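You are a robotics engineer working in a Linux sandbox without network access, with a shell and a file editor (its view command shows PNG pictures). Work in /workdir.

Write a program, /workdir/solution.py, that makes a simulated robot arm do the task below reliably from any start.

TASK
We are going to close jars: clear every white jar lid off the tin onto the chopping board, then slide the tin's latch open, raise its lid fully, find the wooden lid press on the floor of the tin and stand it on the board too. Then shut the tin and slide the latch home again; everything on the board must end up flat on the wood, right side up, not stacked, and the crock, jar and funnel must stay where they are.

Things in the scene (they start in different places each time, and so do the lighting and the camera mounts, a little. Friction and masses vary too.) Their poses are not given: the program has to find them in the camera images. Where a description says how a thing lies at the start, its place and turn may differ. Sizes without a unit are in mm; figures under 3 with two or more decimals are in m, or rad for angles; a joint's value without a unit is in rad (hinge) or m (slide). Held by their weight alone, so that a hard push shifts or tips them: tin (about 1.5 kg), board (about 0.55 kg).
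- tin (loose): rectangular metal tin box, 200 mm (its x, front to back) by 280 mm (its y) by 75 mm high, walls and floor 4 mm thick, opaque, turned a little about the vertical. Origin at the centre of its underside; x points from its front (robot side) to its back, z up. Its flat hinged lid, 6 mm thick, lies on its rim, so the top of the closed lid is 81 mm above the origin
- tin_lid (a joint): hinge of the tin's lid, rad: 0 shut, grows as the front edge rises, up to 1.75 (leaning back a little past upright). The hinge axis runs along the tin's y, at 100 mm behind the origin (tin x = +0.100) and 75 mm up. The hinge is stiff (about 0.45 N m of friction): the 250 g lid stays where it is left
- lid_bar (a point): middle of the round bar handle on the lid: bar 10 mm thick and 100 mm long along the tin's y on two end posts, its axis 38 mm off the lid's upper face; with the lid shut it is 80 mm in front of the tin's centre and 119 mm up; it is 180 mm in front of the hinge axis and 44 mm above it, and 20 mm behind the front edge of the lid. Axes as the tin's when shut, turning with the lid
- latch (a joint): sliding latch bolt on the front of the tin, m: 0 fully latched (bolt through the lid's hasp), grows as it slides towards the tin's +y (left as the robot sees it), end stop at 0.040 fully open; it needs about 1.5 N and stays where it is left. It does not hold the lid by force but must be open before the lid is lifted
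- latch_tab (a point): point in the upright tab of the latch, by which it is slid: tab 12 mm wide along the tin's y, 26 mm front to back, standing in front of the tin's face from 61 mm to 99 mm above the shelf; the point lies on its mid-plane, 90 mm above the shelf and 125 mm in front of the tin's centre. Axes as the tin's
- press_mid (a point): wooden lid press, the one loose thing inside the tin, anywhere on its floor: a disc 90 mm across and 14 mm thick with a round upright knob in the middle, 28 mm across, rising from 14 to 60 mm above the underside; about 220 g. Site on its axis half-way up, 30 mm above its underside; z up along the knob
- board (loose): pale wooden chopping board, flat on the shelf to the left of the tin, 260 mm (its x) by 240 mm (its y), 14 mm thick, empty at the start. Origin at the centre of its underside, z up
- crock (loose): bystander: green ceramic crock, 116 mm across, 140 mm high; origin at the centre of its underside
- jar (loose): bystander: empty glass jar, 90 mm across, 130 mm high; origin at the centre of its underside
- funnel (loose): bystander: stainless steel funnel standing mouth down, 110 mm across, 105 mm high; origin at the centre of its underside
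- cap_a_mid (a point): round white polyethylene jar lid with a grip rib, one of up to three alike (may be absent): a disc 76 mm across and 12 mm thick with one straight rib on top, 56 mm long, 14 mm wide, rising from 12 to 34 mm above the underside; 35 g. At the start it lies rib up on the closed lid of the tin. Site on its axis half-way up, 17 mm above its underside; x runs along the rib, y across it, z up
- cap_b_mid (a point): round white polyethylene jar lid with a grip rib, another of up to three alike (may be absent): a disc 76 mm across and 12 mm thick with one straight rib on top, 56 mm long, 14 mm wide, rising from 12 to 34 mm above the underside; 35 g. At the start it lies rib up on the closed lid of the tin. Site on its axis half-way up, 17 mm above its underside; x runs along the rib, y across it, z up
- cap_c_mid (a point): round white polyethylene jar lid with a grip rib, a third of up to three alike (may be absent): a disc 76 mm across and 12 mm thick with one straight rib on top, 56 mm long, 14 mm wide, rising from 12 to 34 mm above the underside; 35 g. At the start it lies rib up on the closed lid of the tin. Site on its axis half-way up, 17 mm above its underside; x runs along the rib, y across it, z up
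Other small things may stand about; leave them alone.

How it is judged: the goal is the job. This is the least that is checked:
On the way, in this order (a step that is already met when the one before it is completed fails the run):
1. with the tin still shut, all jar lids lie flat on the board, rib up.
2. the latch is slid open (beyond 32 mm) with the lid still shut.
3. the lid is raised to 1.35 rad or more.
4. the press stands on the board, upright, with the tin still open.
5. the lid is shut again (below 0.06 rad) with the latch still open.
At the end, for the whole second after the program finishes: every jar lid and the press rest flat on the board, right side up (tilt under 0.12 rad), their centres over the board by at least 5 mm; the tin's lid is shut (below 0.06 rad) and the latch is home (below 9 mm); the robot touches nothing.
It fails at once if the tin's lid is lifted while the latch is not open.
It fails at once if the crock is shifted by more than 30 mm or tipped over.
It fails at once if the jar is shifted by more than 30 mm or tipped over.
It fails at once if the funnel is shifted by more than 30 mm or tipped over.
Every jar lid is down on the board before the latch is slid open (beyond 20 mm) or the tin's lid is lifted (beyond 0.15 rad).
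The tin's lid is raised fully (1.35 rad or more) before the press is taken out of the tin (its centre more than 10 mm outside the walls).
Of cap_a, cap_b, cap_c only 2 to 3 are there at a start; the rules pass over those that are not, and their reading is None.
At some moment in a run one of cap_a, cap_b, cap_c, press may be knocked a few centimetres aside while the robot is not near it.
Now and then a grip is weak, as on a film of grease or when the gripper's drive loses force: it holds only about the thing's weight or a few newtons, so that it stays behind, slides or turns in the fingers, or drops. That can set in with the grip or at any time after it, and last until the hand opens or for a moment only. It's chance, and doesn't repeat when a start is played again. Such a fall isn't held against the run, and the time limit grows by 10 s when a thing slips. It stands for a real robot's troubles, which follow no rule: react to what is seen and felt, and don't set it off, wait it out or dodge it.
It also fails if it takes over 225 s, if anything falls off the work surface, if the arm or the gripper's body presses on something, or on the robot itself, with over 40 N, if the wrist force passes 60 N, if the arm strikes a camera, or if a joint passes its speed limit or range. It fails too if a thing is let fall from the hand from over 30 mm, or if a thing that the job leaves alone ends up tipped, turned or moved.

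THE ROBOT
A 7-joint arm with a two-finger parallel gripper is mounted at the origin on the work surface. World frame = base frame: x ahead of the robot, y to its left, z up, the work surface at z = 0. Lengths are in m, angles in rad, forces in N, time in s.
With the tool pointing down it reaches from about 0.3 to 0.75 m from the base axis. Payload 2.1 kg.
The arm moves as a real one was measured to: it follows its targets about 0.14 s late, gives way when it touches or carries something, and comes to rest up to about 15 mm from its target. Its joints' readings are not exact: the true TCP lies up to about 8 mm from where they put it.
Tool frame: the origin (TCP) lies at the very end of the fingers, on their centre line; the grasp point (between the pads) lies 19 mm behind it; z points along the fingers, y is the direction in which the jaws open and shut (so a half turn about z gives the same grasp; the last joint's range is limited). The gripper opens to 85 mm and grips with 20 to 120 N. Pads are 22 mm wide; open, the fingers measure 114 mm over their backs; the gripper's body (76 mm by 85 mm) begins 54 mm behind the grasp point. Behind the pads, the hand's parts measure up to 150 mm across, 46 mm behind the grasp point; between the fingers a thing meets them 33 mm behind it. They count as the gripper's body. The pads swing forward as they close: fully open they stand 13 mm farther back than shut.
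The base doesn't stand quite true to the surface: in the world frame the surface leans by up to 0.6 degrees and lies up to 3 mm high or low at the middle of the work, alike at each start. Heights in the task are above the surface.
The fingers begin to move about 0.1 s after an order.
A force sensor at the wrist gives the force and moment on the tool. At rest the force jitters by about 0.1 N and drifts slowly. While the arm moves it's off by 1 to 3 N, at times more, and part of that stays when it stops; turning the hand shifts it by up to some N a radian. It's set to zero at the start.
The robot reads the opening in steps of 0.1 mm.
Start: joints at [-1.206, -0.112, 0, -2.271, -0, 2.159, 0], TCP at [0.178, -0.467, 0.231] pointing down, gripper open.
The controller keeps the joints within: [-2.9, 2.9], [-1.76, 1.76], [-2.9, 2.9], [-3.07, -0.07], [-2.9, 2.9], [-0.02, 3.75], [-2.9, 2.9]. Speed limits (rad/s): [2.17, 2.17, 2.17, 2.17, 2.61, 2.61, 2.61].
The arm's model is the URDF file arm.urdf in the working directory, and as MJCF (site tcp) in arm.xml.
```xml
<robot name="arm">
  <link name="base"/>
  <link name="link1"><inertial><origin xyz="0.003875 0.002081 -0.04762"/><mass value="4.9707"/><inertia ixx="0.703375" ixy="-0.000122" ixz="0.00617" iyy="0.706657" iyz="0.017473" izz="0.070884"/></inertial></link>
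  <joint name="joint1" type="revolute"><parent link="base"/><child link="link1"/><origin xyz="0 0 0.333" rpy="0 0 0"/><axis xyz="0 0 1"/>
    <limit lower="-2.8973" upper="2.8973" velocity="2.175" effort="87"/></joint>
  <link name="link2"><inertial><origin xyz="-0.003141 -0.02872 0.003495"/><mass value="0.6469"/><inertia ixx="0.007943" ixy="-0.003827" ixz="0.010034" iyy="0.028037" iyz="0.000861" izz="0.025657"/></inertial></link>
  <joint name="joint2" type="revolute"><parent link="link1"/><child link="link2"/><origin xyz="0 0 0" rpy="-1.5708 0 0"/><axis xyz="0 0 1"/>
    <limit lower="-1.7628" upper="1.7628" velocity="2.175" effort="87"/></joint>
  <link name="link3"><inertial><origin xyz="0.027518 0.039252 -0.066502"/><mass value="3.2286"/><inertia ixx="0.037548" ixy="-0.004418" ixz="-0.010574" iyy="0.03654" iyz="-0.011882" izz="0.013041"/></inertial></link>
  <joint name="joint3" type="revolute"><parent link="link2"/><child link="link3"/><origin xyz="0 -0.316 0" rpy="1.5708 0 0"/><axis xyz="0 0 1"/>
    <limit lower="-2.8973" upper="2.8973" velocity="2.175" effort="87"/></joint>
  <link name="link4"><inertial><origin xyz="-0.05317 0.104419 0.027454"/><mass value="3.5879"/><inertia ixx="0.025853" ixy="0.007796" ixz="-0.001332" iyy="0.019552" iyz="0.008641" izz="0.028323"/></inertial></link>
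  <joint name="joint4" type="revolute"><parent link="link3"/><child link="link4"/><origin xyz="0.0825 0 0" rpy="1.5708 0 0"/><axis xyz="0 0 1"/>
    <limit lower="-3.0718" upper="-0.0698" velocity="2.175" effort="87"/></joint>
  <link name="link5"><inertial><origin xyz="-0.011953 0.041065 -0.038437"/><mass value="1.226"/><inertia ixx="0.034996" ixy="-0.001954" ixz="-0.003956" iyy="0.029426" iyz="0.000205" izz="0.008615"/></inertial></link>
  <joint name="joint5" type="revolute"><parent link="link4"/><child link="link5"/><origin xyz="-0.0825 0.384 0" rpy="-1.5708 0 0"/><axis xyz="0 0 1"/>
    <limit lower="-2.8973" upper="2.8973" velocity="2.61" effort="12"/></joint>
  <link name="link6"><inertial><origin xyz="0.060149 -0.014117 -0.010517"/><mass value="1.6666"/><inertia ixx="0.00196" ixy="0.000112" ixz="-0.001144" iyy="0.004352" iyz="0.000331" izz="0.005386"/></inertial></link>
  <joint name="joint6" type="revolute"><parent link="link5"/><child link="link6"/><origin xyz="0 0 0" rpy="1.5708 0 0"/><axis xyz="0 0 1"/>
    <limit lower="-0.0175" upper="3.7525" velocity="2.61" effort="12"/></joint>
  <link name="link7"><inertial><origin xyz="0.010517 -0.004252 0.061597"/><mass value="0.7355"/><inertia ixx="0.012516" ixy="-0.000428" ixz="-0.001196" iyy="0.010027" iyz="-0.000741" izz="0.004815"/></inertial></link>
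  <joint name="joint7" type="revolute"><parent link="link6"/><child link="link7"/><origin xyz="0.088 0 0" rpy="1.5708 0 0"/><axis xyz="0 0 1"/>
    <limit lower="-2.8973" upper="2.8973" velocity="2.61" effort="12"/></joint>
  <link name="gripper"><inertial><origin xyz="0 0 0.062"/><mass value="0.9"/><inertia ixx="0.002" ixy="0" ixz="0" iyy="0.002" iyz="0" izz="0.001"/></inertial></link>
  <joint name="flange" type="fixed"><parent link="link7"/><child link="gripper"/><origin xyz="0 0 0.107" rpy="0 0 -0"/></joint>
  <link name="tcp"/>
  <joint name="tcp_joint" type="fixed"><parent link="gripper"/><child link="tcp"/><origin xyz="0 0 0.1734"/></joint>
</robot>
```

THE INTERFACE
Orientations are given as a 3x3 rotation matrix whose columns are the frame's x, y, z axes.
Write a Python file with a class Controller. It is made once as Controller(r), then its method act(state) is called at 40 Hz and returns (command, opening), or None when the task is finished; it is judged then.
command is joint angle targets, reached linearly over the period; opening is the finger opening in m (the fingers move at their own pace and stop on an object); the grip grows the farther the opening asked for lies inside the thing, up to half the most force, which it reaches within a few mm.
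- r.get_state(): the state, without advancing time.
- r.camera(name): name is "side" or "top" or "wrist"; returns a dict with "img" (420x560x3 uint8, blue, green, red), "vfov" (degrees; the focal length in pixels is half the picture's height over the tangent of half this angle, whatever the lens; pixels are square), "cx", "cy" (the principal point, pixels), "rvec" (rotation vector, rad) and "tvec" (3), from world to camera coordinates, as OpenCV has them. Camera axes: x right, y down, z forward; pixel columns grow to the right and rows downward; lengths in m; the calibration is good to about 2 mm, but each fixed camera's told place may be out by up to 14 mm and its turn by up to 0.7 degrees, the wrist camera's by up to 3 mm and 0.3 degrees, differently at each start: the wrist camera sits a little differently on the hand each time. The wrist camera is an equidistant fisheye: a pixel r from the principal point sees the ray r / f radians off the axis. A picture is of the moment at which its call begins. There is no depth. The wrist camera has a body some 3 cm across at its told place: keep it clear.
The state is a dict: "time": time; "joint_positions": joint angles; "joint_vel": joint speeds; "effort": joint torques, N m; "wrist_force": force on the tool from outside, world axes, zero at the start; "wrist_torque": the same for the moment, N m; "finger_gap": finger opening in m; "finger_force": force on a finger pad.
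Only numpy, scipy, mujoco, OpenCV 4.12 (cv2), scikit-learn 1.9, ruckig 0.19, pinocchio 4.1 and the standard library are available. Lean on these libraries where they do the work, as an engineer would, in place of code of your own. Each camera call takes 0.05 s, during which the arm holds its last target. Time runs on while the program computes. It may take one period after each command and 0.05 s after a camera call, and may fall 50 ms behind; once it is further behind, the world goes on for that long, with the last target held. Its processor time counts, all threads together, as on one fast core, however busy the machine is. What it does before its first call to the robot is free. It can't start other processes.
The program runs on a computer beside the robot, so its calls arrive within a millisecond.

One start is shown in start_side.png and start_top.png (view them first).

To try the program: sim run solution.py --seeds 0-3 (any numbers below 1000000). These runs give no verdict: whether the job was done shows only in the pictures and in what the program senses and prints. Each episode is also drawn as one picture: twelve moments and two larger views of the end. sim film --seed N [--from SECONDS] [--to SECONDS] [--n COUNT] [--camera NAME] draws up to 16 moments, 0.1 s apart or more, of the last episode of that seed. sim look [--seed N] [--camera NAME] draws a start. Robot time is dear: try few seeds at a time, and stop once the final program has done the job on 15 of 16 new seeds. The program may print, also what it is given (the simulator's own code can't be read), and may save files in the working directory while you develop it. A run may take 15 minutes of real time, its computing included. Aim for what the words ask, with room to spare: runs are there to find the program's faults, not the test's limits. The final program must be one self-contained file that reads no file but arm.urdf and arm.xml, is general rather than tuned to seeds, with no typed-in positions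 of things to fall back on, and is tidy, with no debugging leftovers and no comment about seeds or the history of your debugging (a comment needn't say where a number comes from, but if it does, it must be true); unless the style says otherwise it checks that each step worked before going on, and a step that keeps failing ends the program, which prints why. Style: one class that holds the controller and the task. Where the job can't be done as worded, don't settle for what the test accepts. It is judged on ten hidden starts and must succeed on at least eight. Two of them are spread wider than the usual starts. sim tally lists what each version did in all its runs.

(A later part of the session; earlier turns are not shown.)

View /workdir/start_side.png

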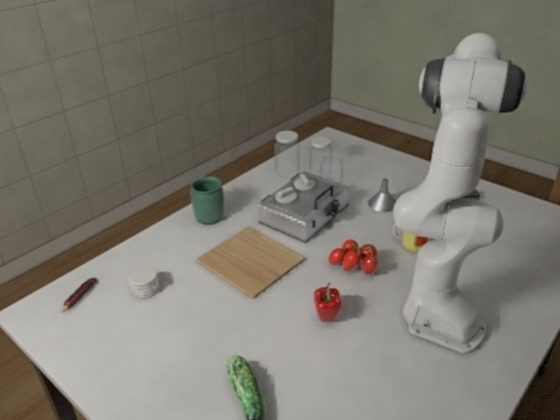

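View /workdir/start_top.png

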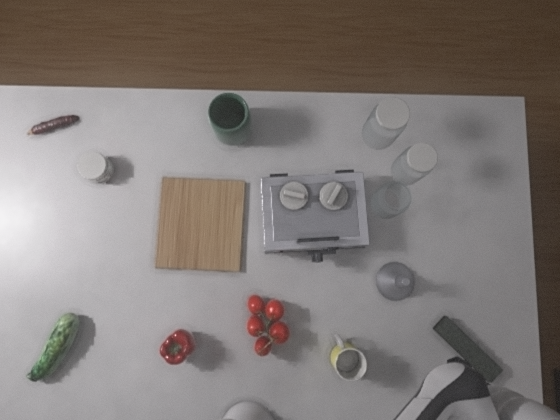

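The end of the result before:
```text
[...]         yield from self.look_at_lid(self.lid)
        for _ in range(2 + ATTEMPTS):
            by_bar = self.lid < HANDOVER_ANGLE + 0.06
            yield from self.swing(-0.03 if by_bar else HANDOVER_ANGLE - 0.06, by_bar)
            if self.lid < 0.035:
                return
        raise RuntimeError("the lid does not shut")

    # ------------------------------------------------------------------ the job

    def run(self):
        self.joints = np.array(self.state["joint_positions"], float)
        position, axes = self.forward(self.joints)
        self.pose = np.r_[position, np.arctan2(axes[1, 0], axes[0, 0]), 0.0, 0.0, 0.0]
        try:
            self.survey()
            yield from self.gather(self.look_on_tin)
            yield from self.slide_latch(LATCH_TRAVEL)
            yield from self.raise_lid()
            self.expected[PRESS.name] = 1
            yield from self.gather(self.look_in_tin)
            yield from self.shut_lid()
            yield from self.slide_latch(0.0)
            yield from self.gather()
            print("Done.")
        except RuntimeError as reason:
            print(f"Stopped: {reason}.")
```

```bash
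cd /workdir && python3 -m py_compile solution.py && wc -l solution.py && sed -n 1,340p solution.py
```

```bash
cd /workdir && sed -n 340,642p solution.py
```

```bash
cd /workdir && sed -n 642,920p solution.py; sim tally
```

```text
912 solution.py
"""Clear the jar lids off the tin, take the lid press out of it, and shut and latch it again.

The task is a generator that yields one command per control period. A pose of the hand is
(x, y, z, heading, tilt, spin, roll): the fingers point down, swung towards `heading` by `tilt` and
to its left by `roll`, and turned about their own axis by `spin`; with no spin the jaws close
across the heading.
The top camera says roughly where things are; all that is touched is measured by the wrist camera.
"""
from collections import deque
from types import SimpleNamespace

import cv2
import mujoco
import numpy as np
from scipy.interpolate import CubicSpline
from scipy.ndimage import gaussian_filter1d
from scipy.optimize import least_squares

PERIOD = 0.025
UP = np.array([0.0, 0.0, 1.0])

# The arm, as a spring and damper on each joint and on the flange, with dry friction in the joints.
JOINT_STIFFNESS = np.diag([40.0, 30, 50, 25, 35, 25, 10])
JOINT_DAMPING = np.diag([4.0, 6, 5, 5, 3, 2, 1])
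FLANGE_STIFFNESS = np.diag([400.0, 400, 400, 15, 15, 15])
FLANGE_DAMPING = np.diag([37.0, 37, 37, 2, 2, 2])
JOINT_FRICTION = np.array([0.45, 1.1, 0.5, 1.0, 0.35, 0.35, 0.39])
JOINT_SPEED = np.array([1.2, 1.2, 1.2, 1.2, 1.6, 1.6, 1.9])
JOINT_ACCELERATION = 6.0
TIP_ACCELERATION = 1.2
LIMIT_MARGIN = 0.05
OPEN = 0.085
PAD_GIVE = 0.0015

# The things, in their own frames.
TIN_HALF = np.array([0.100, 0.140])
PANEL_HALF = np.array([0.076, 0.116])
FLOOR_TOP = 0.004
LID_TOP = 0.081
LID_THICKNESS = 0.006
HINGE = np.array([0.100, 0.0, 0.075])
BAR = np.array([-0.080, 0.0, 0.119])
BAR_WIDTH = 0.010
BAR_HALF = np.array([BAR_WIDTH / 2, 0.053])
TAB = np.array([-0.125, 0.0, 0.090])
TAB_WIDTH = 0.012
LATCH_TRAVEL = 0.040
BOARD_HALF = np.array([0.130, 0.120])
BOARD_TOP = 0.014
CAP = SimpleNamespace(name="jar lid", most=3, radius=0.038, disc=0.012, height=0.034, width=0.014,
                      height_doubt=0.006, least_score=0.33)
RIB_LENGTH = 0.056
PRESS = SimpleNamespace(name="press", most=1, radius=0.045, disc=0.014, height=0.060, width=0.028,
                        height_doubt=0.025, least_score=0.42)

# The job. Heights are those of the fingertips.
LOOK_HEIGHT = 0.28
CARRY_CLEARANCE = 0.155
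ABOVE_LID = 0.32
BAR_STROKE = 0.6
HANDOVER_ANGLE = 1.05
FULL_ANGLE = 1.70
LEAST_ANGLE = 1.42
SLOTS = np.array([[0.062, 0.056], [-0.062, 0.056], [0.062, -0.056], [-0.062, -0.056]])
ATTEMPTS = 4


class Controller:
    def __init__(self, robot):
        cv2.setNumThreads(1)
        self.robot = robot
        self.model = mujoco.MjModel.from_xml_path("arm.xml")
        self.data = mujoco.MjData(self.model)
        self.state = None
        self.opening = OPEN
        self.pose = None
        self.joints = None
        self.trim = np.zeros(7)
        self.yielding = False
        self.forces = deque(maxlen=4)
        self.tin = None
        self.tin_from_afar = None
        self.board = None
        self.latch = 0.0
        self.lid = 0.0
        self.expected = {CAP.name: 2, PRESS.name: 0}
        self.lost_at = None
        self.unconfirmed = None
        self.task = self.run()

    def act(self, state):
        self.state = state
        self.forces.append(np.asarray(state["wrist_force"]))
        return next(self.task, None)

    # ------------------------------------------------------------------ geometry

    @staticmethod
    def turn(axis, angle):
        return cv2.Rodrigues(np.eye(3)["xyz".index(axis)] * float(angle))[0]

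    def place(self, frame, points):
        """World coordinates of points given in a level frame (x, y, z, yaw)."""
        return frame[:3] + np.asarray(points) @ self.turn("z", frame[3]).T

    def local(self, frame, points):
        return (np.asarray(points) - frame[:3]) @ self.turn("z", frame[3])

    def over(self, frame, point, tilt=0.0, spin=0.0, roll=0.0):
        """Hand pose at a point of a level frame, heading along the frame's x."""
        return np.r_[self.place(frame, point), frame[3], tilt, spin, roll]

    def hand_axes(self, pose):
        heading, tilt, spin, roll = pose[3:]
        return (self.turn("z", heading) @ self.turn("y", -tilt) @ self.turn("x", roll)
                @ self.turn("z", spin) @ np.diag([1, -1, -1]))

    def withdrawn(self, pose, distance):
        """A hand pose moved back along the fingers."""
        return np.r_[pose[:3] - distance * self.hand_axes(pose)[:, 2], pose[3:]]

    # ------------------------------------------------------------------ motion

    def forward(self, joints):
        self.data.qpos[:] = joints
        mujoco.mj_kinematics(self.model, self.data)
        mujoco.mj_comPos(self.model, self.data)
        return self.data.site_xpos[0].copy(), self.data.site_xmat[0].reshape(3, 3).copy()

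    def tip(self):
        return self.forward(self.state["joint_positions"])[0]

    def inverse(self, pose, joints):
        """Joint angles for a pose, near the given ones, with upper arm and forearm twisted least."""
        wanted = self.hand_axes(pose)
        low, high = self.model.jnt_range.T
        jacobian = np.zeros((8, 7))
        jacobian[6, 2] = jacobian[7, 4] = 0.01
        for _ in range(40):
            position, axes = self.forward(joints)
            mujoco.mj_jacSite(self.model, self.data, jacobian[:3], jacobian[3:6], 0)
            twist = cv2.Rodrigues(wanted @ axes.T)[0].ravel()
            error = np.r_[pose[:3] - position, twist, -jacobian[6:] @ joints]
            step = np.linalg.solve(jacobian.T @ jacobian + 1e-5 * np.eye(7), jacobian.T @ error)
            size = np.abs(step).max()
            joints = np.clip(joints + step * min(1.0, 0.2 / (size + 1e-12)),
                             low + LIMIT_MARGIN, high - LIMIT_MARGIN)
            if size < 1e-4:
                break
        if np.linalg.norm(error[:3]) > 0.003 or np.linalg.norm(twist) > 0.02:
            raise RuntimeError(f"the pose {np.round(pose, 3)} is out of reach")
        return joints

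    def reachable(self, pose):
        """Whether the arm takes a pose with room to spare at the elbow."""
        try:
            return -2.98 < self.inverse(pose, self.joints)[3] < -0.85
        except RuntimeError:
            return False

    def servo(self, now, ahead, speed, acceleration):
        """Command that keeps the soft arm on its reference: feedforward plus PI feedback."""
        joints = np.asarray(self.state["joint_positions"])
        self.forward(joints)
        jacobian = np.zeros((6, 7))
        mujoco.mj_jacBody(self.model, self.data, jacobian[:3], jacobian[3:], self.model.nbody - 1)
        stiffness = JOINT_STIFFNESS + jacobian.T @ FLANGE_STIFFNESS @ jacobian
        damping = JOINT_DAMPING + jacobian.T @ FLANGE_DAMPING @ jacobian
        inertial = np.zeros(7)
        mujoco.mj_forward(self.model, self.data)
        mujoco.mj_mulM(self.model, self.data, inertial, acceleration)
        error = now - joints
        moving = np.tanh(speed / 0.02)
        friction = JOINT_FRICTION * (0.8 * moving + 0.5 * (1 - abs(moving)) * np.tanh(error / 0.003))
        if not self.yielding:
            self.trim = np.clip(self.trim + 4.0 * PERIOD * error, -0.05, 0.05)
        torque = inertial + damping @ speed + friction
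        command = ahead + np.linalg.solve(stiffness, torque) + error + self.trim
        low, high = self.model.jnt_range.T
        return np.clip(command, low + 0.02, high - 0.02), self.opening

    def wait(self, seconds):
        for _ in range(round(seconds / PERIOD)):
            yield self.servo(self.joints, self.joints, np.zeros(7), np.zeros(7))

    def follow(self, path, speed, stop=None):
        """Run through path(0..1) at about a mean speed; True if stop() ended the move early."""
        knots = np.linspace(0, 1, 17)
        poses = np.array([path(s) for s in knots])
        route = [self.joints]
        for pose in poses[1:]:
            route.append(self.inverse(pose, route[-1]))
        spline = CubicSpline(knots, route)
        length = np.linalg.norm(np.diff(poses[:, :3], axis=0), axis=1).sum()

        def profile(count):
            u = np.clip(np.arange(count + 4) / count, 0, 1)
            return 10 * u**3 - 15 * u**4 + 6 * u**5

        trial = spline(profile(50))
        seconds = max(0.4, length / speed, np.sqrt(5.8 * length / TIP_ACCELERATION),
                      50 * (abs(np.diff(trial, axis=0)) / JOINT_SPEED).max(),
                      50 * np.sqrt(abs(np.diff(trial, 2, axis=0)).max() / JOINT_ACCELERATION))
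        count = int(np.ceil(seconds / PERIOD))
        progress = profile(count)
        joints = spline(progress)
        speeds = np.gradient(joints, PERIOD, axis=0)
        accelerations = np.gradient(speeds, PERIOD, axis=0)
        for i in range(count + 1):
            self.pose, self.joints = path(progress[i]), joints[i]
            if stop is not None and stop():
                return True
            yield self.servo(joints[i], joints[i + 2], speeds[i + 2], accelerations[i + 2])
        return False

    def move(self, pose, speed=0.3, stop=None):
        start, end = self.pose, np.asarray(pose, float)
        return (yield from self.follow(lambda s: start + s * (end - start), speed, stop))

    def travel(self, pose, height):
        """Go to a pose, first rising to a height if the hand is below it."""
        if self.pose[2] < height - 0.005:
            yield from self.move(np.r_[self.pose[:2], height, self.pose[3:]])
        if pose[2] < height - 0.005:
            yield from self.move(np.r_[pose[:2], height, pose[3:]])
        yield from self.move(pose)

    def resisted(self, newtons, direction=None):
        """A test for the wrist force having changed by so much, overall or against a direction."""
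        baseline = np.mean(self.forces, 0)

        def test():
            change = np.mean(self.forces, 0) - baseline
            return (np.linalg.norm(change) if direction is None else -change @ direction) > newtons
        return test

    def jaws(self, opening):
        """Set the opening and wait for the fingers to stop; the gap they stopped at."""
        self.opening = opening
        yield from self.wait(0.25)
        for _ in range(20):
            before = self.state["finger_gap"]
            yield from self.wait(0.1)
            if abs(self.state["finger_gap"] - before) < 0.0003:
                break
        return self.state["finger_gap"]

    def seize(self, pose, width, short=0.004):
        """Move in gently and, unless stopped further short, close; whether something of this width is held."""
        blocked = yield from self.move(pose, 0.07, self.resisted(9))
        self.yielding = True
        if blocked and np.linalg.norm(self.tip() - pose[:3]) > short:
            return False
        return abs((yield from self.jaws(0.0)) + PAD_GIVE - width) < 0.004

    def let_go(self, opening):
        yield from self.jaws(opening)
        self.yielding = False

    # ------------------------------------------------------------------ images

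    def photo(self, name):
        """A calibrated view, with a channel for brightness and one for the colour of wood."""
        shot = self.robot.camera(name)
        axes = cv2.Rodrigues(np.asarray(shot["rvec"], float))[0]
        blue, green, red = cv2.split(np.log(shot["img"].astype(np.float32) + 12))
        view = SimpleNamespace(
            axes=axes, eye=-axes.T @ np.asarray(shot["tvec"], float), fisheye=name == "wrist",
            focal=len(blue) / 2 / np.tan(np.radians(shot["vfov"]) / 2),
            centre=np.array([shot["cx"], shot["cy"]]), light=(2 * blue + green) / 3,
            brown=red - blue, red=red - green, last_row=len(blue) - 3)
        if view.fisheye:
            tip, hand = self.forward(self.state["joint_positions"])
            swing = 0.013 * (self.state["finger_gap"] / OPEN) ** 3
            view.last_row = self.project(view, tip - hand @ [0.011, 0, swing])[1] - 5
        return view

    @staticmethod
    def project(view, points):
        ray = (points - view.eye) @ view.axes.T
        if view.fisheye:
            off_axis = np.hypot(ray[..., 0], ray[..., 1]) + 1e-9
            scale = np.arctan2(off_axis, ray[..., 2]) / off_axis
        else:
            scale = 1 / ray[..., 2]
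        return view.centre + view.focal * scale[..., None] * ray[..., :2]

    @staticmethod
    def visible(view, pixels):
        """Which pixels lie in the picture and clear of the fingers."""
        return ((pixels >= 2) & (pixels <= [view.light.shape[1] - 3, view.last_row])).all(-1)

    @staticmethod
    def sample(image, pixels):
        flat = pixels.reshape(len(pixels), -1, 2).astype(np.float32)
        values = cv2.remap(image, flat, None, cv2.INTER_LINEAR, borderMode=cv2.BORDER_REPLICATE)
        return values.reshape(pixels.shape[:-1])

    # An outline is an array of rows (point, normal, tangent); normals point to the brighter side.

    @staticmethod
    def line(start, end, normal):
        start, end = np.asarray(start, float), np.asarray(end, float)
        length = np.linalg.norm(end - start)
        count = max(2, round(length / 0.004))
        shares = (np.arange(count) + 0.5) / count
        return np.array([[start + s * (end - start), normal, (end - start) / length] for s in shares])

    def rectangle(self, centre, half, sign):
        """Level rectangle that is darker (sign 1) or brighter (sign -1) than its surroundings."""
        corners = centre + np.array([[1, 1, 0], [-1, 1, 0], [-1, -1, 0], [1, -1, 0]]) * [*half, 0]
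        normals = sign * np.array([[0, 1, 0], [-1, 0, 0], [0, -1, 0], [1, 0, 0]])
        return np.vstack([self.line(corners[i], corners[(i + 1) % 4], normals[i]) for i in range(4)])

    @staticmethod
    def disc(kind, towards_eye):
        """Silhouette of a bright disc: its lower edge on the near side, its upper on the far side."""
        angles = np.linspace(0, 2 * np.pi, 72, endpoint=False)
        outward = np.c_[np.cos(angles), np.sin(angles), 0 * angles]
        near = outward @ towards_eye > kind.radius
        points = kind.radius * outward + np.where(near, 0.001, kind.disc - 0.001)[:, None] * UP
        return np.stack([points, -outward, np.cross(UP, outward)], 1)

    def placed(self, frame, outline):
        """An outline in the world. Two more numbers in the frame tip it about its x and y."""
        axes = self.turn("z", frame[3])
        if len(frame) > 4:
            axes = axes @ cv2.Rodrigues(np.r_[frame[4:], 0.0])[0]
        outline = outline @ axes.T
        outline[:, 0] += frame[:3]
        return outline

    def search(self, view, image, outline, centre, reach, step, yaws=(0.0,), contrast=0.03, either_way=False):
        """Slide and turn an outline over a level plane; frames of the best places, with scores."""
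        level = centre[2] + np.median(outline[:, 0, 2])
        span = int(np.ceil(reach / step))
        half = int(1.2 * np.hypot(*outline[:, 0, :2].T).max() / step) + 8
        ticks = step * np.arange(-span - half, span + half + 1)
        grid = np.stack(np.meshgrid(centre[0] + ticks, centre[1] + ticks, [level], indexing="ij"), -1)
        pixels = self.project(view, grid[:, :, 0])
```

```text
        pixels = self.project(view, grid[:, :, 0])
        blur = max(0.7, 0.8 * step * view.focal / (view.eye[2] - level))
        plan = self.sample(cv2.GaussianBlur(image, (0, 0), blur), pixels)

        def directions(x, y):
            angle = np.arctan2(y, x) * (2 if either_way else 1)
            return np.stack([np.cos(angle), np.sin(angle)], -1)

        slope = np.gradient(plan)
        strength = np.hypot(*slope)
        field = directions(*slope) * (self.visible(view, pixels) * strength / (strength + contrast))[..., None]
        scores = []
        for yaw in yaws:
            points, normals, _ = self.placed(np.r_[centre, yaw], outline).transpose(1, 0, 2)
            rays = points - view.eye
            cast = view.eye + rays * ((level - view.eye[2]) / rays[:, 2:])
            cells = np.clip(np.rint((cast - centre)[:, :2] / step).astype(int), -half, half) + half
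            kernel = np.zeros((2 * half + 1, 2 * half + 1, 2), np.float32)
            np.add.at(kernel, tuple(cells.T), directions(*normals[:, :2].T) / len(outline))
            scores.append(cv2.matchTemplate(field.astype(np.float32), kernel, cv2.TM_CCORR))
        best, which = np.max(scores, 0), np.argmax(scores, 0)
        peaks = np.argwhere(best == cv2.dilate(best, np.ones((15, 15))))
        peaks = sorted(map(tuple, peaks), key=lambda cell: -best[cell])[:8]
        return [(np.r_[centre[:2] + step * (np.array(cell) - span), centre[2], yaws[which[cell]]],
                 best[cell]) for cell in peaks]

    def slopes(self, view, image, outline, offsets):
        """Pixels of an outline, its normals in the image, and the slope at offsets along them."""
        points, normals, tangents = outline.transpose(1, 0, 2)
        pixels = self.project(view, points)
        along = self.project(view, points + 1e-4 * tangents) - pixels
        along /= np.linalg.norm(along, axis=1, keepdims=True) + 1e-12
        across = along[:, ::-1] * [1, -1]
        across *= np.sign((across * (self.project(view, points + 1e-4 * normals) - pixels)).sum(1))[:, None]
        spots = (pixels[:, None, None] + offsets[:, None, None] * across[:, None, None]
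                 + np.arange(-2, 3)[:, None] * along[:, None, None])
        profile = self.sample(image, spots).mean(2)
        spacing = offsets[1] - offsets[0]
        return pixels, across, gaussian_filter1d(profile, 1 / spacing, order=1, mode="nearest") / spacing

    def fit(self, view, image, outline, frame, spread, either_way=False):
        """Pull an outline onto the image's edges; its frame and the share of it that was found."""
        guess, spread = frame, np.asarray(spread)
        for reach in (6, 4, 2.5):
            offsets = np.arange(-reach, reach + 0.1, 0.25)
            pixels, across, slope = self.slopes(view, image, self.placed(frame, outline), offsets)
            slope = np.where(np.reshape(either_way, (-1, 1)), np.abs(slope), slope)
            edges = pixels + offsets[slope.argmax(1)][:, None] * across
            seen = self.visible(view, pixels)
            weight = np.clip(slope.max(1) / 0.03, 0, 1) * seen

            def misses(trial):
                return ((self.project(view, self.placed(trial, outline)[:, 0]) - edges) * across).sum(1)

            frame = least_squares(lambda trial: np.r_[weight * misses(trial), (trial - guess) / spread],
                                  frame, loss="cauchy", f_scale=reach / 4, x_scale=spread, max_nfev=12).x
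        found = (np.abs(misses(frame)) < 1.2) & (weight > 0.4)
        return frame, found.sum() / max(seen.sum(), 0.6 * len(seen))

    def edge_match(self, view, outline, either_way=False):
        """How well each point of an outline lies on an edge of the image, from -1 to 1."""
        pixels, _, slope = self.slopes(view, view.light, outline, np.arange(-3, 3.1, 1.0))
        slope = np.where(np.reshape(either_way, (-1, 1)), np.abs(slope), slope)[:, 2:5].max(1)
        return slope / (np.abs(slope) + 0.05) * self.visible(view, pixels)

    # ------------------------------------------------------------------ finding things

    def bar_outline(self):
        return self.rectangle(BAR, BAR_HALF, 1)

    def hinge_outline(self):
        return np.vstack([self.rectangle([0.103, y, 0.078], (0.004, 0.025), 1) for y in (-0.09, 0.09)])

    def latch_outline(self):
        """The block under the latch's tab, and its bolt."""
        return np.vstack([self.rectangle([-0.121, self.latch, 0.055], (0.0155, 0.0145), 1),
                          self.rectangle([-0.111, self.latch - 0.012, 0.055], (0.006, 0.04), 1)])

    def survey(self):
        """Rough frames of the tin, by its dark fittings, and of the board, from the top camera."""
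        view = self.photo("top")
        middle = np.array([0.5, 0.05, 0.0])
        fittings = np.vstack([self.bar_outline(), self.hinge_outline(), self.latch_outline()])
        self.tin, tin_score = self.search(view, view.light, fittings, middle, 0.42, 0.003,
                                          np.arange(-0.6, 0.61, 0.04), 0.08)[0]
        self.board, board_score = self.search(view, view.brown, self.rectangle(BOARD_TOP * UP, BOARD_HALF, -1),
                                              middle, 0.5, 0.005, np.arange(-0.76, 0.77, 0.04))[0]
        if tin_score < 0.3 or board_score < 0.4:
            raise RuntimeError("the top camera does not show the tin and the board")

    def measure_tin(self, view):
        """Update the frame of the shut tin; whether it was seen well."""
        fittings = np.vstack([self.bar_outline(), self.hinge_outline()])
        starts = self.search(view, view.light, np.vstack([fittings, self.latch_outline()]), self.tin[:3], 0.045,
                             0.002, self.tin[3] + np.arange(-0.08, 0.09, 0.02), 0.08)[:3]
        outline = np.vstack([fittings, self.rectangle(LID_TOP * UP, PANEL_HALF, 1),
                             self.rectangle(LID_TOP * UP, TIN_HALF, 1)])
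        either_way = np.arange(len(outline)) >= len(fittings)
        frame, share = max((self.fit(view, view.light, outline, start, [0.01, 0.01, 0.01, 0.05], either_way)
                            for start in [self.tin] + [start for start, _ in starts]), key=lambda result: result[1])
        if share > 0.4:
            self.tin = frame
        return share > 0.4

    def track_tin(self, view, guess):
        """The tin's frame by its latch and dark foot, which show at any angle of the lid."""
        outline = np.vstack([self.latch_outline(), self.rectangle([-0.1005, 0, 0.002], (0.0017, 0.14), 1)])
        starts = self.search(view, view.light, outline, guess[:3], 0.05, 0.002,
                             guess[3] + np.arange(-0.16, 0.17, 0.02), 0.08)[:2]
        frame, share = max((self.fit(view, view.light, outline, start, [0.003, 0.003, 1e-5, 0.02])
                            for start in [guess] + [start for start, _ in starts]), key=lambda result: result[1])
        return frame if share > 0.5 else guess

    def measure_board(self, view):
        """Update the frame of the board; whether it was seen well."""
        outline = self.rectangle(BOARD_TOP * UP, BOARD_HALF, -1)
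        frame, _ = self.search(view, view.brown, outline, self.board[:3], 0.04, 0.004,
                               self.board[3] + np.arange(-0.08, 0.09, 0.02))[0]
        frame, share = self.fit(view, view.brown, outline, frame, [0.01, 0.01, 0.01, 0.05])
        if share > 0.4:
            self.board = frame
        return share > 0.4

    def latch_position(self, view):
        """Where the latch's tab stands along the tin's y, from the sides of the block under it."""
        block = np.vstack([self.line([-0.135, side * 0.0145, 0.055], [-0.119, side * 0.0145, 0.055], [0, side, 0])
                           for side in (-1, 1)])
        positions = np.arange(-0.01, 0.055, 0.0005)
        frames = [np.r_[self.place(self.tin, [0, y, 0]), self.tin[3]] for y in positions]
        scores = gaussian_filter1d([self.edge_match(view, self.placed(frame, block)).mean() for frame in frames], 2)
        return positions[scores.argmax()]

    def lid_angle(self, view, tin):
        """The angle at which the lid's edges, its hasp and what shows of its bar best match the image."""
        front = np.vstack([self.line([-0.1, -0.14, z], [-0.1, 0.14, z], [-1, 0, 0])[::2] for z in (HINGE[2], LID_TOP)])
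        sides = np.vstack([self.line([-0.1, y, 0.078], [0.02, y, 0.078], [0, 1, 0])[::2] for y in (-0.14, 0.14)])
        hasp = np.vstack([self.line([-0.104, -0.036 + 0.0065 * side, 0.055], [-0.104, -0.036 + 0.0065 * side, 0.075],
                                    [0, side, 0]) for side in (-1, 1)])
        angles = np.arange(-0.05, 1.8, 0.01)
        scores = []
        for angle in angles:
            sight = self.on_lid(self.local(tin, view.eye), -angle) - BAR
            across = np.array([sight[2], 0, -sight[0]]) / np.hypot(sight[0], sight[2])
            bar = np.vstack([self.line(BAR + normal * BAR_WIDTH / 2 - [0, 0.045, 0],
                                       BAR + normal * BAR_WIDTH / 2 + [0, 0.045, 0], normal)[::2]
                             for normal in (across, -across)])
            if sight[2] < 0:
                passing = bar[:, 0, 0] + (HINGE[2] - bar[:, 0, 2]) * sight[0] / sight[2]
                bar = bar[passing < -TIN_HALF[0] - 0.002]
            parts = [points for points in (front, sides, hasp, bar) if len(points)]
            part = np.repeat(np.arange(len(parts)), [len(points) for points in parts])
            outline = np.vstack(parts)
            swung = outline @ self.turn("y", angle).T
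            swung[:, 0] = self.on_lid(outline[:, 0], angle)
            match = np.bincount(part, self.edge_match(view, self.placed(tin, swung), part < 2)) / np.bincount(part)
            scores.append(match.sum() / 4 + match.min())
        return angles[gaussian_filter1d(scores, 1).argmax()]

    def rib(self, view, frame):
        """Direction of a jar lid's rib, and how much it stands out from the other directions."""
        angles = np.radians(np.arange(-90, 90, 2.0))
        across, along = np.meshgrid(np.linspace(-0.014, 0.014, 29), np.linspace(-0.02, 0.02, 21), indexing="ij")
        patch = np.stack([along, across, np.full_like(along, CAP.height - 0.004)], -1)
        points = np.array([self.place(np.r_[frame[:3], angle], patch) for angle in angles])
        values = self.sample(cv2.GaussianBlur(view.light, (0, 0), 0.8), self.project(view, points))
        stripes = np.abs(np.median(np.diff(values, axis=1), axis=2)).sum(1)
        stripes = gaussian_filter1d(stripes, 1.5, mode="wrap")
        return angles[stripes.argmax()], stripes.max() / np.median(stripes)

    def support(self, point):
        """Height of what lies under a point: the tin's lid or floor, the board, or the table."""
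        if (abs(self.local(self.tin, point)[:2]) < TIN_HALF).all():
            return self.tin[2] + (LID_TOP if self.lid < 0.2 else FLOOR_TOP)
        return self.board[2] + BOARD_TOP * (abs(self.local(self.board, point)[:2]) < BOARD_HALF).all()

    def identify(self, view, kind, frame):
        """Check a disc's colour and its rib or knob. The way the rib runs, or None if it is no such thing."""
        ring = self.disc(kind, UP)
        face = self.project(view, self.placed(frame, np.vstack([0.5 * ring, 0.75 * ring]))[:, 0])
        palest, brownest = np.percentile(self.sample(view.brown, face), [10, 90])
        if kind is CAP:
            direction, clarity = self.rib(view, frame)
            return direction if brownest < 0.2 and clarity > 2.5 else None
        knob = self.project(view, self.placed(frame, 0.15 * ring)[:, 0] + (PRESS.height - 0.002) * UP)
        darker = np.percentile(self.sample(view.light, face), 75) - np.median(self.sample(view.light, knob))
        return 0.0 if palest > 0.15 and np.percentile(self.sample(view.red, face), 90) < 0.55 and darker > 0 else None

    def find(self, view, kind, centre, reach):
        """The things of a kind that stand right side up, about level with `centre` and within reach of it."""
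        # A jar lid may be lighter or darker than the tin; the press is redder and darker than what it stands on.
        either_way = kind is CAP
        for image in (view.light,) if kind is CAP else (3 * view.red, view.brown - view.light):
            found = []
            for start, score in self.search(view, image, self.disc(kind, view.eye - centre), centre, reach, 0.002,
                                            either_way=either_way):
                if score < kind.least_score or len(found) == kind.most:
                    break
                outline = self.disc(kind, view.eye - start[:3])
                frame, share = self.fit(view, image, outline, start, [0.01] * 4, either_way)
                if share < 0.85:
                    tipped, tipped_share = self.fit(view, image, outline, np.r_[frame, 0, 0],
                                                    [0.01] * 4 + [0.2] * 2, either_way)
                    if tipped_share > share + 0.05 and np.linalg.norm(tipped[4:]) > 0.15:
                        frame, share = tipped[:4], tipped_share
                # The apparent size gives the height only roughly, so that of the support is preferred.
                rise = self.support(frame[:3]) - frame[2]
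                if abs(rise) < kind.height_doubt:
                    frame[:3] += (view.eye - frame[:3]) * rise / (view.eye[2] - frame[2])
                direction = self.identify(view, kind, frame)
                thing = SimpleNamespace(kind=kind, frame=frame)
                if (direction is not None and score + share > 1.08 and abs(rise) < 0.04
                        and all(self.apart(thing, other) > 0.025 for other in found)):
                    frame[3] = direction
                    found.append(thing)
            if found:
                break
        return found

    def look(self, pose):
        """Take a view from a pose; beyond easy reach the hand stops short and leans out instead."""
        pose = np.array(pose, float)
        excess = max(0.0, np.hypot(*pose[:2]) - 0.7)
        pose[:2] *= 0.7 / (0.7 + excess)
        pose[4] += 2.2 * excess
        yield from self.travel(pose, 0.19 if self.lid < 0.2 else ABOVE_LID)
        yield from self.wait(0.3)
        return self.photo("wrist")

    def look_at(self, name, measure, tilt=0.0):
        """Take a view from above the tin or the board, from another spot if it is not seen well."""
        for shift in (0.0, 0.03, -0.03):
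            height = LOOK_HEIGHT if self.lid < 0.2 and not tilt else ABOVE_LID
            view = yield from self.look(self.over(getattr(self, name), [0.035, shift, height], tilt))
            if measure(view):
                return view
        raise RuntimeError(f"the wrist camera does not show the {name}")

    def lid_view(self):
        return self.over(self.tin, [-0.12, 0.05, 0.42], 0.32, np.pi / 2)

    def look_at_lid(self, left_at=None):
        """Update the tin's frame and the lid's angle. An angle known from the hand stands if the view agrees."""
        yield from self.move(self.lid_view())
        yield from self.wait(0.3)
        view = self.photo("wrist")
        frame = self.track_tin(view, self.tin if self.tin_from_afar is None else self.tin_from_afar)
        # The first view, of the shut tin, serves as the zero: only the changes from it are passed on.
        if self.tin_from_afar is not None:
            self.tin = self.tin + frame - self.tin_from_afar
        self.tin_from_afar = frame
        seen = self.lid_angle(view, frame)
        self.lid = left_at if left_at is not None and abs(seen - left_at) < 0.07 else seen

    def look_on_board(self, tilt=0.0):
        """The things on the board. A tilt takes a thing in the hand out of the line of sight."""
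        view = yield from self.look_at("board", self.measure_board, tilt)
        things = [thing for kind in (CAP, PRESS) if self.expected[kind.name]
                  for thing in self.find(view, kind, self.place(self.board, BOARD_TOP * UP), 0.17)]
        return [thing for thing in things if self.board_margin(thing) > -thing.kind.radius]

    def look_on_tin(self):
        view = yield from self.look_at("tin", self.measure_tin)
        things = self.find(view, CAP, self.place(self.tin, LID_TOP * UP), 0.16)
        return [thing for thing in things if (abs(self.local(self.tin, thing.frame[:3])[:2]) < TIN_HALF).all()]

    def look_in_tin(self):
        view = yield from self.look(self.over(self.tin, [-0.015, 0.0, ABOVE_LID]))
        things = self.find(view, PRESS, self.place(self.tin, FLOOR_TOP * UP), 0.12)
        return [thing for thing in things if (abs(self.local(self.tin, thing.frame[:3])[:2]) < TIN_HALF).all()]

    def look_for_stray(self, kind, known):
        """Search the table where a thing was lost, and around the tin, for one that is not yet known."""
        spots = [] if self.lost_at is None else [self.lost_at]
        spots += list(self.place(self.tin, [[0, 0.2, 0], [-0.15, 0, 0], [0, -0.19, 0]]))
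        for spot in spots:
            view = yield from self.look(np.r_[spot[:2], ABOVE_LID, np.arctan2(spot[1], spot[0]), 0.0, 0.0, 0.0])
            for thing in self.find(view, kind, np.r_[spot[:2], self.board[2] + 0.004], 0.15):
                if all(self.apart(thing, other) > 0.025 for other in known):
                    return [thing]
        return []

    # ------------------------------------------------------------------ loose things

    @staticmethod
    def apart(thing, other):
        return np.linalg.norm((thing.frame - other.frame)[:2])

    def board_margin(self, thing):
        """How far inside the board's edges a thing's centre lies."""
        return (BOARD_HALF - abs(self.local(self.board, thing.frame[:3])[:2])).min()

    def settled(self, thing, things):
        """Whether a thing lies on the wood, well inside the edges, and does not ride on another."""
        def rides_on(other):
            gap = self.apart(thing, other) - thing.kind.radius - other.kind.radius
            return other is not thing and gap < -0.003 and thing.frame[2] >= other.frame[2] - 0.001

        return (self.board_margin(thing) > 0.018 and thing.frame[2] - self.board[2] < BOARD_TOP + 0.01
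                and not any(rides_on(other) for other in things))

    def free_spot(self, kind, others):
        """A point of the board that is clear of the other things and near the next free slot."""
        taken = [self.local(self.board, other.frame[:3])[:2] for other in others]
```

```text
        taken = [self.local(self.board, other.frame[:3])[:2] for other in others]
        slots = list(SLOTS if kind is CAP else SLOTS[::-1])
        for point in taken[:len(slots) - 1]:
            slots.pop(int(np.argmin(np.linalg.norm(slots - point, axis=1))))
        spots = np.mgrid[-0.09:0.091:0.004, -0.08:0.081:0.004].reshape(2, -1).T
        world = self.place(self.board, np.c_[spots, np.full(len(spots), BOARD_TOP)])
        distance = np.hypot(*world[:, :2].T)
        cost = np.linalg.norm(spots - slots[0], axis=1) + 10 * abs(distance - np.clip(distance, 0.42, 0.73))
        for other, point in zip(others, taken):
            gap = np.linalg.norm(spots - point, axis=1) - kind.radius - other.kind.radius
            cost += 5 * np.maximum(0, 0.022 - gap) + 100 * np.maximum(0, 0.008 - gap)
        return world[cost.argmin()]

    def grasp_for(self, thing):
        """Hand pose that grips a thing by its rib or knob, and the width gripped."""
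        frame = thing.frame
        x, y, z = self.local(self.tin, frame[:3])
        if thing.kind is PRESS:
            # Turn the jaws away from a side wall, and lean the hand away from the open lid.
            swivel = np.sign(y) * np.interp(abs(y), [0.07, 0.085], [0, 0.7]) * (abs(y) < TIN_HALF[1])
            hasp = self.on_lid([-TIN_HALF[0], 0, 0.045], self.lid)[0]
            under_lid = self.lid > 1 and abs(y) < TIN_HALF[1] + 0.09
            tilt = np.clip(np.arctan2(x + 0.1 - hasp, 0.23) / np.cos(swivel), 0, 0.42) * under_lid
            return np.r_[frame[:3] + 0.039 * UP, self.tin[3] + swivel, tilt, 0.0, 0.0], PRESS.width

        def room(direction, width):
            """Clearance of the hand from the bar, for a jar lid on the tin, or else from the tin."""
            centre, half, back = (BAR[:2], BAR_HALF, width / 2 + 0.028) if z > 0.06 else (0, TIN_HALF, 0.07)
            hand = [[along, across, 0] for along in (-0.016, 0.016) for across in np.linspace(-back, back, 15)]
            hand = self.local(self.tin, self.place(np.r_[frame[:3], direction], hand))
            return (abs(hand[:, :2] - centre) - half).max(1).min()

        endways = room(frame[3], CAP.width) < min(0.0, room(frame[3] + np.pi / 2, RIB_LENGTH))
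        heading = np.arctan2(frame[1], frame[0])
        spin = (frame[3] + endways * np.pi / 2 - heading + np.pi / 2) % np.pi - np.pi / 2
        return np.r_[frame[:3] + 0.018 * UP, heading, 0.0, spin, 0.0], RIB_LENGTH if endways else CAP.width

    def pick(self, thing):
        """Look at a thing once more from close by and grip it; the grip's height on it, or None."""
        grasp, width = self.grasp_for(thing)
        hover = self.withdrawn(grasp, max(0.085, 0.17 - grasp[2]))
        self.opening = width + 0.026
        yield from self.travel(hover, hover[2] if self.lid < 0.2 else ABOVE_LID)
        yield from self.wait(0.25)
        seen = [other for other in self.find(self.photo("wrist"), thing.kind, thing.frame[:3], 0.06)
                if self.apart(thing, other) < 0.065]
        if seen:
            thing = min(seen, key=lambda other: self.apart(thing, other))
        elif self.unconfirmed is None or self.apart(thing, self.unconfirmed) > 0.01:
            # It may have been knocked away. If the next survey finds it here again, that is trusted.
            self.unconfirmed = thing
            return None
        grasp, width = self.grasp_for(thing)
        grasp[5] = hover[5] + (grasp[5] - hover[5] + np.pi / 2) % np.pi - np.pi / 2
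        opening = self.opening = width + (0.026 if width == CAP.width else 0.018)
        yield from self.move(self.withdrawn(grasp, 0.045))
        if (yield from self.seize(grasp, width, 0.012)):
            return grasp[2] - thing.frame[2]
        yield from self.let_go(opening)
        yield from self.move(self.withdrawn(grasp, 0.06))
        return None

    def carry(self, pose):
        """Move with a thing in the hand; whether it is still there. Notes where it was lost."""
        def note_loss():
            if self.lost_at is None and self.state["finger_gap"] < 0.008:
                self.lost_at = self.tip()

        self.yielding = False
        yield from self.move(pose, 0.25, note_loss)
        return self.state["finger_gap"] > 0.003

    def draw_from_under_bar(self):
        """Take a gripped jar lid backwards if its disc would catch under the bar and lift the tin's lid."""
        x, y, z = self.local(self.tin, self.pose[:3])
        beside = max(0.0, abs(y) - BAR_HALF[1])
        clear = BAR[0] + np.sqrt(max(0.0, (CAP.radius + BAR_WIDTH) ** 2 - beside**2))
        if z > LID_TOP and BAR[0] < x < clear:
            for point in ([x + 0.003, y, z + 0.013], [clear + 0.002, y, z + 0.013]):
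                yield from self.carry(np.r_[self.place(self.tin, point), self.pose[3:]])

    def transfer(self, thing, others):
        """Carry a thing to a free spot of the board. Whether it got there is for the next look to tell."""
        grip_height = yield from self.pick(thing)
        if grip_height is None:
            print(f"The {thing.kind.name} was not gripped.")
            return
        self.lost_at = None
        width, tilt, height = self.state["finger_gap"], self.pose[4], CARRY_CLEARANCE + grip_height
        yield from self.draw_from_under_bar()
        held = yield from self.carry(self.withdrawn(self.pose, (height - self.pose[2]) / np.cos(tilt)))
        for attempt in range(ATTEMPTS):
            spot = self.free_spot(thing.kind, others)
            level, attitude = spot[2] + grip_height, [np.arctan2(spot[1], spot[0]), tilt, 0.0, 0.0]
            tallest = max([CAP.disc] + [other.kind.height for other in others])
            for z in (height, level + tallest + 0.012):
                held = held and (yield from self.carry(np.r_[spot[:2], z, attitude]))
            if held:
                yield from self.wait(0.15)
                self.yielding = True
                yield from self.move(np.r_[spot[:2], level - 0.004, attitude], 0.045, self.resisted(5, -UP))
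                yield from self.wait(0.1)
                # An early touch is another thing in the way or, if the spot proves clear, a slide in the fingers.
                if self.tip()[2] - level < (0.022 if attempt else 0.007):
                    yield from self.let_go(width + 0.024)
                    return
                print(f"The {thing.kind.name} touched down too early.")
                held = yield from self.carry(np.r_[spot[:2], height, attitude])
            if not held:
                print(f"The {thing.kind.name} slipped out of the fingers.")
                return
            others = yield from self.look_on_board(tilt=0.12)
        raise RuntimeError(f"the {thing.kind.name} cannot be set down")

    def gather(self, look_at_source=None):
        """Move things to the board until all that are expected lie well on it and the source is empty."""
        vain_searches = 0
        for _ in range(4 + 2 * ATTEMPTS):
            things = yield from self.look_on_board()
            if look_at_source is not None:
                waiting = yield from look_at_source()
                if any(thing.kind is PRESS for thing in waiting):
                    things = [thing for thing in things if thing.kind is CAP]
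                things += waiting
            missing = None
            for kind in (CAP, PRESS):
                count = sum(thing.kind is kind for thing in things)
                self.expected[kind.name] = max(self.expected[kind.name], min(count, kind.most))
                if count < self.expected[kind.name]:
                    missing = kind
            if missing is not None:
                strays = yield from self.look_for_stray(missing, things)
                things += strays
                vain_searches += not strays
                if vain_searches == 3:
                    raise RuntimeError(f"a {missing.name} is nowhere to be seen right side up")
                if strays and sum(thing.kind is missing for thing in things) == self.expected[missing.name]:
                    missing = None
            loose = [thing for thing in things if not self.settled(thing, things)]
            if loose:
                thing = max(loose, key=lambda thing: thing.frame[1])
                others = [other for other in things if other is not thing and self.board_margin(other) > -0.04]
                yield from self.transfer(thing, others)
            elif missing is None:
                return
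        raise RuntimeError("the things could not all be set flat on the board")

    # ------------------------------------------------------------------ latch and lid

    def slide_latch(self, goal):
        """Slide the latch against the end stop at `goal`, until the camera shows it there."""
        for attempt in range(ATTEMPTS + 1):
            view = yield from self.look_at("tin", self.measure_tin)
            self.latch = self.latch_position(view)
            if abs(self.latch - goal) < 0.004:
                return
            if attempt == ATTEMPTS:
                raise RuntimeError("the latch does not slide all the way")
            grasp = self.over(self.tin, TAB + [0, self.latch, -0.007])
            self.opening = 0.04
            yield from self.move(self.withdrawn(grasp, 0.045))
            if (yield from self.seize(grasp, TAB_WIDTH)):
                # Bearing down on the tab keeps the tin from sliding on the table.
                yield from self.move(self.withdrawn(grasp, -0.005))
                way = np.sign(goal - self.latch)
                yield from self.move(self.over(self.tin, TAB + [0, goal + way * 0.005, -0.012]), 0.03,
                                     self.resisted(6, self.turn("z", self.tin[3]) @ [0, way, 0]))
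                yield from self.wait(0.15)
                yield from self.move(np.r_[self.tip(), self.pose[3:]])
            yield from self.let_go(0.04)
            yield from self.move(self.withdrawn(self.pose, 0.06))

    def on_lid(self, points, angle):
        """Where points of the shut lid are, in the tin's frame, with the lid at an angle."""
        return HINGE + (np.asarray(points) - HINGE) @ self.turn("y", angle).T

    def at_lid(self, point, depth, angle, tilt, most_tilt):
        """Hand pose with a point of the lid so deep between jaws that close across the hinge.

        The roll keeps the hand in the arm's own plane where it leans out most, near a singular wrist.
        """
        x, y, _ = self.local(self.tin, np.zeros(3))
        roll = np.arctan(np.sin(most_tilt) * (point[1] - y) / (point[0] - x))
        pose = self.over(self.tin, self.on_lid(point, angle), tilt, np.pi / 2, roll)
        return self.withdrawn(pose, -depth)

    def at_bar(self, angle, lowest):
        """Grip on the bar, turning with the lid, for a stroke that goes no lower than `lowest`."""
        lean = 0.25 + 0.4 * lowest
        return self.at_lid(BAR, 0.014, angle, lean + lowest - angle, lean)

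    def at_edge(self, angle, lowest):
        """Grip on the lid's free edge, in line with the lid, beside the bar on the side nearer the robot."""
        side = np.copysign(0.09, self.local(self.tin, np.zeros(3))[1] + 0.02)
        edge = [-TIN_HALF[0], side, LID_TOP - LID_THICKNESS / 2]
        return self.at_lid(edge, 0.022, angle, np.pi / 2 - angle, np.pi / 2 - lowest)

    def full_angle(self):
        """The angle near the hinge's end stop, or else the largest, at which the lid's edge is in reach."""
        for angle in np.arange(FULL_ANGLE, LEAST_ANGLE, -0.01):
            if self.reachable(self.withdrawn(self.at_edge(angle, HANDOVER_ANGLE), 0.05)):
                return angle
        raise RuntimeError("the tin stands too far off to reach its open lid")

    def swing(self, goal, by_bar):
        """Swing the lid to an angle, then look where it is.

        The hand turns with the lid, so that it twists the hinge and does not shove the tin along.
        The wrist cannot follow for long, so the bar is gripped anew for each short stroke.
        """
        grip, width = (self.at_bar, BAR_WIDTH) if by_bar else (self.at_edge, LID_THICKNESS)
        # A lid that leans back out of reach is caught with wider jaws.
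        first = self.lid if by_bar else min(self.lid, self.full_angle())
        self.opening = min(OPEN, 0.032 + 4 * TIN_HALF[0] * (self.lid - first))
        strokes = int(abs(goal - first) / BAR_STROKE) + 1 if by_bar else 1
        angles = np.linspace(first, goal, strokes + 1)
        yield from self.move(self.withdrawn(grip(first, min(angles[:2])), 0.05))
        for start, end in zip(angles, angles[1:]):
            held = yield from self.seize(grip(start, min(start, end)), width)
            if held:
                gap, jammed = self.state["finger_gap"], self.resisted(22)
                held = not (yield from self.follow(
                    lambda s: grip(start + s * (end - start), min(start, end)), 0.08,
                    lambda: jammed() or abs(self.state["finger_gap"] - gap) > 0.004))
                yield from self.wait(0.15)
            yield from self.let_go(0.026)
            if not held:
                print("The grip on the tin's lid did not hold.")
                break
        yield from self.move(self.withdrawn(self.pose, 0.045))
        yield from self.look_at_lid(goal if held and not by_bar else None)

    def raise_lid(self):
        yield from self.look_at_lid(0.0)
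        for _ in range(2 + ATTEMPTS):
            by_bar = self.lid < HANDOVER_ANGLE - 0.1
            yield from self.swing(HANDOVER_ANGLE if by_bar else self.full_angle(), by_bar)
            if self.lid > max(LEAST_ANGLE, self.full_angle() - 0.1):
                return
        raise RuntimeError("the lid does not open fully")

    def shut_lid(self):
        self.opening = 0.032
        yield from self.travel(self.lid_view(), ABOVE_LID)
        yield from self.look_at_lid(self.lid)
        for _ in range(2 + ATTEMPTS):
            by_bar = self.lid < HANDOVER_ANGLE + 0.06
            yield from self.swing(-0.03 if by_bar else HANDOVER_ANGLE - 0.06, by_bar)
            if self.lid < 0.035:
                return
        raise RuntimeError("the lid does not shut")

    # ------------------------------------------------------------------ the job

    def run(self):
        self.joints = np.array(self.state["joint_positions"], float)
        position, axes = self.forward(self.joints)
        self.pose = np.r_[position, np.arctan2(axes[1, 0], axes[0, 0]), 0.0, 0.0, 0.0]
        try:
            self.survey()
            yield from self.gather(self.look_on_tin)
            yield from self.slide_latch(LATCH_TRAVEL)
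            yield from self.raise_lid()
            self.expected[PRESS.name] = 1
            yield from self.gather(self.look_in_tin)
            yield from self.shut_lid()
            yield from self.slide_latch(0.0)
            yield from self.gather()
            print("Done.")
        except RuntimeError as reason:
            print(f"Stopped: {reason}.")
version 1, dev/p0.py: 2 runs, on seeds 0-1; peak wrist force 0 N, highest fall 0 mm, largest shift of a thing to be left alone 0 mm
version 2, dev/p1.py: 1 runs, on seeds 0; peak wrist force 2 N, highest fall 0 mm, largest shift of a thing to be left alone 0 mm
version 3, dev/try.py: 1 runs, on seeds 0; peak wrist force 11 N, highest fall 0 mm, largest shift of a thing to be left alone 0 mm
version 4, dev/try.py: 1 runs, on seeds 0; peak wrist force 26 N, highest fall 7 mm, largest shift of a thing to be left alone 0 mm
version 5, dev/try.py: 4 runs, on seeds 1-4; peak wrist force 17 N, highest fall 0 mm, largest shift of a thing to be left alone 0 mm
version 6, dev/try.py: 4 runs, on seeds 1-3,5; peak wrist force 16 N, highest fall 0 mm, largest shift of a thing to be left alone 0 mm
version 7, dev/try.py: 1 runs, on seeds 6; peak wrist force 4 N, highest fall 90 mm, largest shift of a thing to be left alone 0 mm
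version 8, dev/try.py: 1 runs, on seeds 0; peak wrist force 13 N, highest fall 113 mm, largest shift of a thing to be left alone 0 mm
version 9, dev/try.py: 1 runs, on seeds 7; peak wrist force 38 N, highest fall 115 mm, largest shift of a thing to be left alone 38 mm
version 10, dev/try.py: 1 runs, on seeds 8; peak wrist force 15 N, highest fall 1 mm, largest shift of a thing to be left alone 0 mm
version 11, dev/try.py: 1 runs, on seeds 9; peak wrist force 32 N, highest fall 4 mm, largest shift of a thing to be left alone 0 mm
The program as it stands hasn't run.
```

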